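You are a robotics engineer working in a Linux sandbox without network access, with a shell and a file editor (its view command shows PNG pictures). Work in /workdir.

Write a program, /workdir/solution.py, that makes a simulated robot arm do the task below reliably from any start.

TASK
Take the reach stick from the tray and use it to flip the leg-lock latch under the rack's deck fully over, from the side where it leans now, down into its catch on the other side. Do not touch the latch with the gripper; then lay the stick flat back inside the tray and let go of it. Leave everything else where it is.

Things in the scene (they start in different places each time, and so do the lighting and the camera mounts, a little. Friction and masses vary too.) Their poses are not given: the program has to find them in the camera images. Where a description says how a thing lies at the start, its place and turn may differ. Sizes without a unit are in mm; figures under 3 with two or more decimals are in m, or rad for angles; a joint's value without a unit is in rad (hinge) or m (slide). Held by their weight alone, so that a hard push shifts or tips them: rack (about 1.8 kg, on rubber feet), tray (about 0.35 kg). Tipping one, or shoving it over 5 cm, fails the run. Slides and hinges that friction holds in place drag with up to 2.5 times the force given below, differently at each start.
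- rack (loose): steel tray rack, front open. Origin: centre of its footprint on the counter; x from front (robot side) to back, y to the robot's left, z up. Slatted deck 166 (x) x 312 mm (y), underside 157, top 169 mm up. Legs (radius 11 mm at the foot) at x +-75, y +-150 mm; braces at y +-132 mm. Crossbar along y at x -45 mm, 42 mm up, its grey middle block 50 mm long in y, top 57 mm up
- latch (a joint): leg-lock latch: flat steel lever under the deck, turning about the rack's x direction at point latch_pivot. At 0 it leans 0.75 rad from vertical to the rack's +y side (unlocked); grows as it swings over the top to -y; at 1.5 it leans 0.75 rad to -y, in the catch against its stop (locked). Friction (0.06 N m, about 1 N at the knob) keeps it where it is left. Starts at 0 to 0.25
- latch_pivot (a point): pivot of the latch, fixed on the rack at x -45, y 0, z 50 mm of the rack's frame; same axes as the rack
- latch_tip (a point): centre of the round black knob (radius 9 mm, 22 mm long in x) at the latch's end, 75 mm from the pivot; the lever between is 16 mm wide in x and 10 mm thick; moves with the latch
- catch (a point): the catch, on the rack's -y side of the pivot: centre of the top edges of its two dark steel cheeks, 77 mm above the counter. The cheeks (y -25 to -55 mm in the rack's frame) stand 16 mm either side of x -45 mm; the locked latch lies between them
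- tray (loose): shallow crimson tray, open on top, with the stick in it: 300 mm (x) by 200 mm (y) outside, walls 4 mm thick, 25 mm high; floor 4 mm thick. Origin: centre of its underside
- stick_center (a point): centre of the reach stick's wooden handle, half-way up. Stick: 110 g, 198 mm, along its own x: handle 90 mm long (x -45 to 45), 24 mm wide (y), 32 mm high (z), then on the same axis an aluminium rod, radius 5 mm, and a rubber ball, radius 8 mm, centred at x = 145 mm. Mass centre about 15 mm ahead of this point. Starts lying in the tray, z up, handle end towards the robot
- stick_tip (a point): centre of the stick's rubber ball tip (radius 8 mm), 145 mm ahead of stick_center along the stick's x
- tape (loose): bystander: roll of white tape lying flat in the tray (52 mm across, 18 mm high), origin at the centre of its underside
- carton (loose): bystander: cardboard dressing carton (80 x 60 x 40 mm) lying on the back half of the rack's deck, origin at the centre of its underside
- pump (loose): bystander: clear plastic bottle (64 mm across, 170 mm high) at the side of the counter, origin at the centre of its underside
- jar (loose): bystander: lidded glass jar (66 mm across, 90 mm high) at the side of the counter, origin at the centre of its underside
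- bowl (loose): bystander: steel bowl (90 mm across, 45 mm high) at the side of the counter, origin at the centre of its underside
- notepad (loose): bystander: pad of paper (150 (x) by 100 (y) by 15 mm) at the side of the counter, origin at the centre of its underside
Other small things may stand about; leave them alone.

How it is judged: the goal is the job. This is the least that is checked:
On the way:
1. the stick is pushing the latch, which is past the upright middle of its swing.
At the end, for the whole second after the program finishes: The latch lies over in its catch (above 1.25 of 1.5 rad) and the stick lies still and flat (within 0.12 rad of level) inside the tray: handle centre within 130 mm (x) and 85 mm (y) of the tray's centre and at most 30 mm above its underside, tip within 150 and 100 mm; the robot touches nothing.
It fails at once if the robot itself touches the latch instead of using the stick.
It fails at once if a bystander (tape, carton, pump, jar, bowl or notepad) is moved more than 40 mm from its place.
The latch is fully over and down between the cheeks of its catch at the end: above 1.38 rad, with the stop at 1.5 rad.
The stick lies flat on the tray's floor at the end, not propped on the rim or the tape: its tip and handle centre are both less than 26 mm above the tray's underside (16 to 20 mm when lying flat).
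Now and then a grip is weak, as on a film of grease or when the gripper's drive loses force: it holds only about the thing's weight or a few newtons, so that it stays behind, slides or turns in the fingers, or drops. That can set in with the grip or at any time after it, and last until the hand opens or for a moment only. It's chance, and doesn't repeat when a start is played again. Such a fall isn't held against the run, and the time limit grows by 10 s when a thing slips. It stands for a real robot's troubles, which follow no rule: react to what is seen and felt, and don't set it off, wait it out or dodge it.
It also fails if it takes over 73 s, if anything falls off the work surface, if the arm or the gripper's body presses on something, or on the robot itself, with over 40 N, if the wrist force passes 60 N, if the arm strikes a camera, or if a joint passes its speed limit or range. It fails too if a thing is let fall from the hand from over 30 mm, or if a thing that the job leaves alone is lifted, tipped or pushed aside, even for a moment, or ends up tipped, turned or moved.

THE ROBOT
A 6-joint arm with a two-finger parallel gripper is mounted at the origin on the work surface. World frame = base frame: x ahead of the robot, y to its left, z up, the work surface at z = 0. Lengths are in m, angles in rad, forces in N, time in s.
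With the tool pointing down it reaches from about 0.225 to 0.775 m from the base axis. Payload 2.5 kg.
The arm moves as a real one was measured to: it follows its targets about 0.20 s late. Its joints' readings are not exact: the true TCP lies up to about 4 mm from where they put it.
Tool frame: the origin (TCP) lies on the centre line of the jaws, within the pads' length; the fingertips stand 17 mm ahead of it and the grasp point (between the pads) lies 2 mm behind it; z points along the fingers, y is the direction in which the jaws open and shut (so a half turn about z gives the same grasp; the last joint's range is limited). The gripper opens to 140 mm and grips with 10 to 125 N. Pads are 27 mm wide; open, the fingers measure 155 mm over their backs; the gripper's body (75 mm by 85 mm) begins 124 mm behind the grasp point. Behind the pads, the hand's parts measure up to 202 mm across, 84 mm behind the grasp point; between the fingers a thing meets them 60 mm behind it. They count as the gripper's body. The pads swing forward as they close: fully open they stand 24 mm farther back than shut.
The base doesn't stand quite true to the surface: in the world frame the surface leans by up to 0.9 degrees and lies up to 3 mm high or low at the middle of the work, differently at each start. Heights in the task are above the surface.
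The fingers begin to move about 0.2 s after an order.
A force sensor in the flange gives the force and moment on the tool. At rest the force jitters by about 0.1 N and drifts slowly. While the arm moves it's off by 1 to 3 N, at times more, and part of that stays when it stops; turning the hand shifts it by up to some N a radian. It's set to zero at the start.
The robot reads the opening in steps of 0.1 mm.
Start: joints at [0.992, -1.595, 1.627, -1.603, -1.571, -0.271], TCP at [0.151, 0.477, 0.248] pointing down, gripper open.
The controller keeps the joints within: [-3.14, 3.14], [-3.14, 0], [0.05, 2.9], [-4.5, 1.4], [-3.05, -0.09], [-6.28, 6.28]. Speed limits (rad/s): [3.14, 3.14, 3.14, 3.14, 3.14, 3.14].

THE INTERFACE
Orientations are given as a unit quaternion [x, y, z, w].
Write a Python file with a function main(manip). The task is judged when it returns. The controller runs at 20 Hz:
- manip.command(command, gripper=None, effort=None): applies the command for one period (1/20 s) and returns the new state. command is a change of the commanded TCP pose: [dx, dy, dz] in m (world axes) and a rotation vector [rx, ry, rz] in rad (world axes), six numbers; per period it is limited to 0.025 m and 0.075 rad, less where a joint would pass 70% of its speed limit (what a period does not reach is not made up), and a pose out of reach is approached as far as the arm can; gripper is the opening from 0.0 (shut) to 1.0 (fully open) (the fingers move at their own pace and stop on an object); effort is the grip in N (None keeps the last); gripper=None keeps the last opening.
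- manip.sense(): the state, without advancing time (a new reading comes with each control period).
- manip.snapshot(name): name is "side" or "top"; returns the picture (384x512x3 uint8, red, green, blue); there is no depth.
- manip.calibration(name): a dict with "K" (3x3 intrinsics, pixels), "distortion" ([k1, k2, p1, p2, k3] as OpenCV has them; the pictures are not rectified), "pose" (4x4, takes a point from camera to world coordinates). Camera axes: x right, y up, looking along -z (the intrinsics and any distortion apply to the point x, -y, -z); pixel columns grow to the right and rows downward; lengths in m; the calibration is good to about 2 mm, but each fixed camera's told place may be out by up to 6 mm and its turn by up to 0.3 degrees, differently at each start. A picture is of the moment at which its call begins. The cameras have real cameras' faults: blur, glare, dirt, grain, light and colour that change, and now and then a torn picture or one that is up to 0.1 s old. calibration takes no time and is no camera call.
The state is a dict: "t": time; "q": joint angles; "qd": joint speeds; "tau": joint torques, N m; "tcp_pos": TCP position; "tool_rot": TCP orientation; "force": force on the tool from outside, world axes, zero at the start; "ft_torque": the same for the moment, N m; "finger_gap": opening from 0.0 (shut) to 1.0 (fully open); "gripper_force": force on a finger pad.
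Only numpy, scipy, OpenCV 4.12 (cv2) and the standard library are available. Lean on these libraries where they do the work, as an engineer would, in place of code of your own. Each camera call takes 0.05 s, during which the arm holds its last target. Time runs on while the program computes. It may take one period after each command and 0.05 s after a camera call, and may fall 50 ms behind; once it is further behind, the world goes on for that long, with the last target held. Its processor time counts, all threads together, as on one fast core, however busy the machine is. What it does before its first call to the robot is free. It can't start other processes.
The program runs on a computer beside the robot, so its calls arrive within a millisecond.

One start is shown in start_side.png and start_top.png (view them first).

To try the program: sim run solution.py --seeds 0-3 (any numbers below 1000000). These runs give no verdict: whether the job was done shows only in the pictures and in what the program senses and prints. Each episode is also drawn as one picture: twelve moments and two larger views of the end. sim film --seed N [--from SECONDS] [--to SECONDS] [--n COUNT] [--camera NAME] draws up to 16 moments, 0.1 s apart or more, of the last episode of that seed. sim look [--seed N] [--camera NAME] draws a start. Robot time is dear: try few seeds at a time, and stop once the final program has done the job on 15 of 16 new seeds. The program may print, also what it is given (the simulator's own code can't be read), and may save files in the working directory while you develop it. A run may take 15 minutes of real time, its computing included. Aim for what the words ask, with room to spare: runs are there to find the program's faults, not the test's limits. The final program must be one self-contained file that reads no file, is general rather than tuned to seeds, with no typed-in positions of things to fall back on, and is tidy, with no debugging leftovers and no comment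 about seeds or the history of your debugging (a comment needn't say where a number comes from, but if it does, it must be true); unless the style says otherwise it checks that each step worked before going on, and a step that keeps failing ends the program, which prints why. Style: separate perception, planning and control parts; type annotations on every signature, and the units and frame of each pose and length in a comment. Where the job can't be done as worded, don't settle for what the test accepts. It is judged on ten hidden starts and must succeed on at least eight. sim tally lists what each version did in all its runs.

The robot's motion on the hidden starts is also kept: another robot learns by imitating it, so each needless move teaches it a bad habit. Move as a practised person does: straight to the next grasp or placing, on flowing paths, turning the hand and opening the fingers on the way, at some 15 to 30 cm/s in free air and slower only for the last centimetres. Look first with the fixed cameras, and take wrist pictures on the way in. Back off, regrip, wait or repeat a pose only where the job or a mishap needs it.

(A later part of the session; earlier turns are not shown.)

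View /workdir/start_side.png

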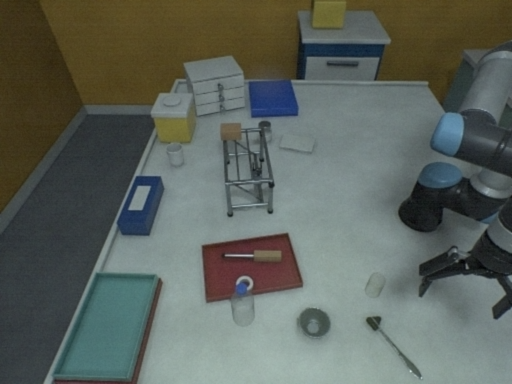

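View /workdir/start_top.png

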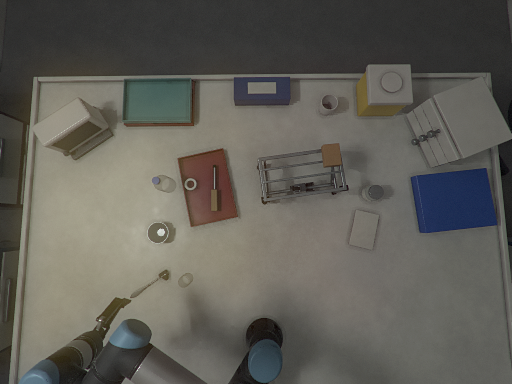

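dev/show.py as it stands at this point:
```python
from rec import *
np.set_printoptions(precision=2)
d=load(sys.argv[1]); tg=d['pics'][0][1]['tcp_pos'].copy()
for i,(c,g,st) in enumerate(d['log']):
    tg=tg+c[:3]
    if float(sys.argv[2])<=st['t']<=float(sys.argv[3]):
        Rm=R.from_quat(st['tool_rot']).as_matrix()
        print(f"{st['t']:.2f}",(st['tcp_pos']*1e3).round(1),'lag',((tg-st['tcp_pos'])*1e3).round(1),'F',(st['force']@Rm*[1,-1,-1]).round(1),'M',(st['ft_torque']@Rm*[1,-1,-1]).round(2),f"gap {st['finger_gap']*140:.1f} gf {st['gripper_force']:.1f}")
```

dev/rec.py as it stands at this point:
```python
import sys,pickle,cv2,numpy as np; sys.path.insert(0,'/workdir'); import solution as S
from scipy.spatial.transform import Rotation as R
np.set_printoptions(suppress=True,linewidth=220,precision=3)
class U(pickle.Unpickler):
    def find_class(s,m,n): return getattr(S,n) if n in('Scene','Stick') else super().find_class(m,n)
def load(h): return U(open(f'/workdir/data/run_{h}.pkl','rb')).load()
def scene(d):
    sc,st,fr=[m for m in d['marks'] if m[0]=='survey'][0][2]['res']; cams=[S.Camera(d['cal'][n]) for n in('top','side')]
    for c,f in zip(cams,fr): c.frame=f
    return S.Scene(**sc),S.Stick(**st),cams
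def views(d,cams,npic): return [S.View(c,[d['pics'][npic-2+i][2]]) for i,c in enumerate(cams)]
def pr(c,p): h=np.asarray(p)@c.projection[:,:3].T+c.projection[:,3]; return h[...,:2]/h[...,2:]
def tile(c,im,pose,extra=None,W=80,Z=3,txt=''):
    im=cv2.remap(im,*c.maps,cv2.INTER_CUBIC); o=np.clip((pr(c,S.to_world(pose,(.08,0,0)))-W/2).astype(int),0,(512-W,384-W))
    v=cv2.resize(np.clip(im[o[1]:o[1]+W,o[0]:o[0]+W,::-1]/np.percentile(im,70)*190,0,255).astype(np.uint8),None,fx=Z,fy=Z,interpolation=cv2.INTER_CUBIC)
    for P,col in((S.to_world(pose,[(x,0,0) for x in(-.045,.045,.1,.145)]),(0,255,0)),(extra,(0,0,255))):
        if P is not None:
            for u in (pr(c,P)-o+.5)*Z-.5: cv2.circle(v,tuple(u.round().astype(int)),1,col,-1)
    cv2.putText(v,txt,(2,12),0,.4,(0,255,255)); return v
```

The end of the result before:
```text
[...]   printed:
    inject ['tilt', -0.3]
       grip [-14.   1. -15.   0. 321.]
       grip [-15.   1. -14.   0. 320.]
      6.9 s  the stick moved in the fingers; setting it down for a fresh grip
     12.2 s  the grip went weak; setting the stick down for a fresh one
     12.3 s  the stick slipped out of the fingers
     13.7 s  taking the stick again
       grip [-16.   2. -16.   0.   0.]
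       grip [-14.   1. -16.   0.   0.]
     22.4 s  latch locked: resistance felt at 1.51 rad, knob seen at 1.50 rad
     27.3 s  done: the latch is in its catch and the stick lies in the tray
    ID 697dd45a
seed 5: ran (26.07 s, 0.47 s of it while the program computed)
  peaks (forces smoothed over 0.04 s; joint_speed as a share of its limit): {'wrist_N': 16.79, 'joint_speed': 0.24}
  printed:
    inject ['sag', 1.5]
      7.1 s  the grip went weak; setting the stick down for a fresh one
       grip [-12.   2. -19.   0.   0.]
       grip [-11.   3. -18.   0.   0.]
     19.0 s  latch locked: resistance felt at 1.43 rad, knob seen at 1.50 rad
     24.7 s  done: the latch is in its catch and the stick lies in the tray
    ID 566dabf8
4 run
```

```bash
cd /workdir/dev; python3 show.py 697dd45a 10.3 12.6; python3 - <<'E'
from rec import *
d=load('c0e93d52'); print(' '.join(f"{s['t']:.1f}:{(s['tcp_pos']*1e3).round().astype(int)}{s['finger_gap']*140:.0f}" for _,_,s in d['log'][::3] if 4<s['t']<9))
E
```

```text
10.31 [623.2 138.5  37. ] lag [-0.  -0.   0.1] F [-1.8  6.2 -0.2] M [ 0.17  0.67 -0.06] gap 43.2 gf 0.0
10.36 [623.2 138.5  37. ] lag [-0.  -0.   0.1] F [-1.8  6.2 -0.3] M [ 0.17  0.67 -0.07] gap 55.6 gf 0.0
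10.41 [623.2 138.5  37. ] lag [ 0.1 -0.  -0.1] F [-2.2  6.1 -0.2] M [ 0.19  0.67 -0.07] gap 58.0 gf 0.0
10.46 [623.2 138.5  37. ] lag [ 0.2 -0.1 -0.2] F [-2.2  6.2 -0.1] M [ 0.18  0.68 -0.08] gap 58.0 gf 0.0
10.51 [623.2 138.5  36.9] lag [ 0.4 -0.2 -0.3] F [-2.3  6.1 -0.2] M [ 0.18  0.69 -0.09] gap 58.0 gf 0.0
10.56 [623.2 138.5  36.8] lag [ 0.6 -0.3 -0.5] F [-1.9  6.3 -0.6] M [ 0.19  0.7  -0.08] gap 58.0 gf 0.0
10.61 [623.3 138.5  36.7] lag [ 0.7 -0.4 -0.6] F [-2.3  6.5 -0.1] M [ 0.19  0.71 -0.07] gap 58.0 gf 0.0
10.66 [623.5 138.5  36.5] lag [ 0.8 -0.4 -0.7] F [-2.   6.3 -0.3] M [ 0.2   0.64 -0.07] gap 58.0 gf 0.0
10.71 [623.7 138.4  36.2] lag [ 0.7 -0.4 -0.8] F [-1.8  6.3 -0.4] M [ 0.2   0.61 -0.08] gap 58.0 gf 0.0
10.76 [623.9 138.3  36. ] lag [ 0.7 -0.4 -0.8] F [-1.9  6.  -0.5] M [ 0.19  0.59 -0.07] gap 58.0 gf 0.0
10.81 [624.1 138.2  35.7] lag [ 0.7 -0.4 -0.8] F [-1.5  6.  -0.4] M [ 0.19  0.54 -0.07] gap 58.0 gf 0.0
10.86 [624.4 138.1  35.5] lag [ 0.7 -0.4 -0.8] F [-1.7  6.5 -0.1] M [ 0.2   0.51 -0.07] gap 58.0 gf 0.0
10.91 [624.6 138.   35.2] lag [ 0.6 -0.4 -0.8] F [-1.9  6.4  0.1] M [ 0.2   0.48 -0.08] gap 58.0 gf 0.0
10.96 [624.8 137.9  34.9] lag [ 0.6 -0.4 -0.8] F [-1.2  6.6  0. ] M [ 0.2   0.43 -0.07] gap 58.0 gf 0.0
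11.01 [625.  137.8  34.7] lag [ 0.6 -0.4 -0.8] F [-1.8  6.5  0.2] M [ 0.19  0.41 -0.07] gap 58.0 gf 0.0
11.06 [625.2 137.7  34.4] lag [ 0.6 -0.4 -0.8] F [-1.8  6.8  0.3] M [ 0.19  0.37 -0.06] gap 58.0 gf 0.0
11.11 [625.4 137.5  34.1] lag [ 0.6 -0.4 -0.8] F [-1.7  6.3 -0. ] M [ 0.17  0.36 -0.07] gap 58.0 gf 0.0
11.16 [625.7 137.5  33.8] lag [ 0.6 -0.4 -0.8] F [-1.5  6.3  0.4] M [ 0.21  0.31 -0.08] gap 58.0 gf 0.0
11.21 [625.9 137.4  33.6] lag [ 0.6 -0.4 -0.8] F [-1.7  6.2  0.2] M [ 0.19  0.28 -0.06] gap 58.0 gf 0.0
11.26 [626.1 137.2  33.3] lag [ 0.6 -0.4 -0.8] F [-1.8  6.6  0.4] M [ 0.19  0.25 -0.08] gap 58.0 gf 0.0
11.31 [626.3 137.2  33. ] lag [ 0.6 -0.4 -0.8] F [-1.6  6.3  0.1] M [ 0.19  0.22 -0.07] gap 58.0 gf 0.0
11.36 [626.5 137.1  32.8] lag [ 0.5 -0.3 -0.6] F [-1.8  6.2  0.3] M [ 0.19  0.18 -0.08] gap 58.0 gf 0.0
11.41 [626.7 136.9  32.6] lag [ 0.4 -0.2 -0.6] F [-1.5  6.7 -0.1] M [ 0.21  0.11 -0.07] gap 58.0 gf 0.0
11.46 [626.9 136.8  32.4] lag [ 0.2 -0.1 -0.4] F [-1.   6.6  0.4] M [ 0.2   0.08 -0.06] gap 58.0 gf 0.0
11.51 [627.  136.7  32.3] lag [ 0.  -0.  -0.3] F [-0.7  6.8 -0. ] M [ 0.19  0.04 -0.08] gap 58.0 gf 0.0
11.56 [627.1 136.7  32.1] lag [-0.   0.  -0.1] F [-1.2  6.3  0.1] M [ 0.18  0.05 -0.08] gap 58.0 gf 0.0
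11.61 [627.1 136.6  32.1] lag [-0.1  0.1 -0.1] F [-1.1  6.4  0.2] M [ 0.18  0.05 -0.07] gap 58.0 gf 0.0
11.66 [627.1 136.6  32. ] lag [-0.1  0.1 -0. ] F [-1.   6.9 -0.1] M [ 0.21  0.04 -0.08] gap 48.1 gf 0.0
11.71 [627.1 136.7  32. ] lag [-0.   0.1 -0. ] F [-0.8  6.7  0. ] M [ 0.2   0.03 -0.05] gap 35.6 gf 0.0
11.76 [627.1 136.7  32. ] lag [-0.  0.  0.] F [-4.4 11.  14.5] M [ 0.27  0.94 -0.05] gap 23.4 gf 11.5
11.81 [627.3 136.7  32.3] lag [-0.3 -0.  -0.3] F [-0.8  6.8  2.8] M [ 0.25  0.01 -0.09] gap 21.2 gf 61.4
11.86 [627.3 136.7  32.3] lag [-0.3  0.   0.8] F [-0.9  6.8  3.3] M [ 0.25 -0.02 -0.07] gap 21.2 gf 61.4
11.91 [627.3 136.7  32.4] lag [-0.2  0.   2.9] F [-0.7  6.7  0.9] M [ 0.25 -0.12 -0.08] gap 21.2 gf 61.2
11.96 [627.1 136.7  32.6] lag [0.  0.  6.9] F [-1.2  6.8 -0.9] M [ 0.24  0.03 -0.08] gap 21.2 gf 60.9
12.01 [626.9 136.7  33.5] lag [ 0.2  0.  11.7] F [-0.8  6.2 -1.6] M [ 0.18  0.03 -0.07] gap 21.2 gf 60.9
12.06 [626.8 136.7  35.5] lag [ 0.3  0.  17.1] F [-1.2  6.2 -2.1] M [ 0.2   0.03 -0.08] gap 23.4 gf 12.9
12.11 [626.8 136.7  38.8] lag [ 0.3  0.  21.6] F [-0.8  6.3 -2. ] M [ 0.2   0.04 -0.07] gap 23.7 gf 7.8
12.16 [626.9 136.7  43.4] lag [-0.2 -0.3 24.1] F [-1.9  9.  -0.7] M [ 0.49  0.14 -0.07] gap 23.5 gf 6.4
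12.21 [626.9 136.7  49.1] lag [-2.  -1.4 24.6] F [-1.4  6.4 -1.2] M [ 0.23  0.04 -0.08] gap 23.5 gf 5.3
12.26 [626.8 136.5  55.3] lag [-1.7 -1.1 17.5] F [-0.7  7.3 -0.4] M [ 0.17 -0.03 -0.07] gap 17.6 gf 0.0
12.31 [626.6 136.2  61.1] lag [-1.  -0.5  9.2] F [-1.4  6.   0.6] M [ 0.19  0.05 -0.06] gap 1.3 gf 0.0
12.36 [626.4 136.   65.3] lag [-1.8 -0.5  5.5] F [-0.7  6.5  1.2] M [ 0.18  0.03 -0.07] gap 0.0 gf 0.0
12.41 [626.  135.8  67.6] lag [-3.5 -0.8  4.2] F [-0.9  6.5  0.1] M [ 0.21  0.02 -0.07] gap 0.0 gf 0.0
12.46 [625.4 135.7  68.9] lag [-6.7 -1.4  4.7] F [-0.5  6.7 -0.5] M [ 0.22 -0.01 -0.06] gap 0.0 gf 0.0
12.51 [624.2 135.4  70. ] lag [-10.8  -2.3   6.1] F [-0.   6.7 -0.4] M [ 0.23 -0.03 -0.08] gap 0.0 gf 0.0
12.56 [622.1 135.   71.3] lag [-15.6  -3.3   8.1] F [-0.3  6.7 -0.8] M [ 0.24 -0.05 -0.07] gap 10.0 gf 0.0
4.1:[601 110  33]58 4.3:[601 110  32]58 4.4:[601 110  32]23 4.6:[601 110  32]21 4.7:[601 110  36]21 4.9:[601 110  49]21 5.0:[599 109  66]21 5.2:[598 108  72]21 5.3:[600 109  65]21 5.5:[601 110  59]21 5.6:[601 110  54]21 5.8:[601 110  50]21 5.9:[601 110  46]21 6.1:[601 110  43]21 6.2:[601 110  41]21 6.4:[601 110  39]21 6.5:[601 110  37]21 6.7:[601 110  36]21 6.8:[601 110  34]21 7.0:[601 110  32]21 7.1:[602 110  32]21 7.3:[601 110  32]31 7.4:[601 110  32]58 7.6:[601 110  32]58 7.7:[601 110  32]36 7.9:[601 110  32]21 8.0:[601 110  34]21 8.2:[601 110  44]21 8.3:[600 110  62]21 8.5:[592 102  78]21 8.6:[573  85  91]21 8.8:[547  60  99]21 8.9:[520  31 102]21
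```

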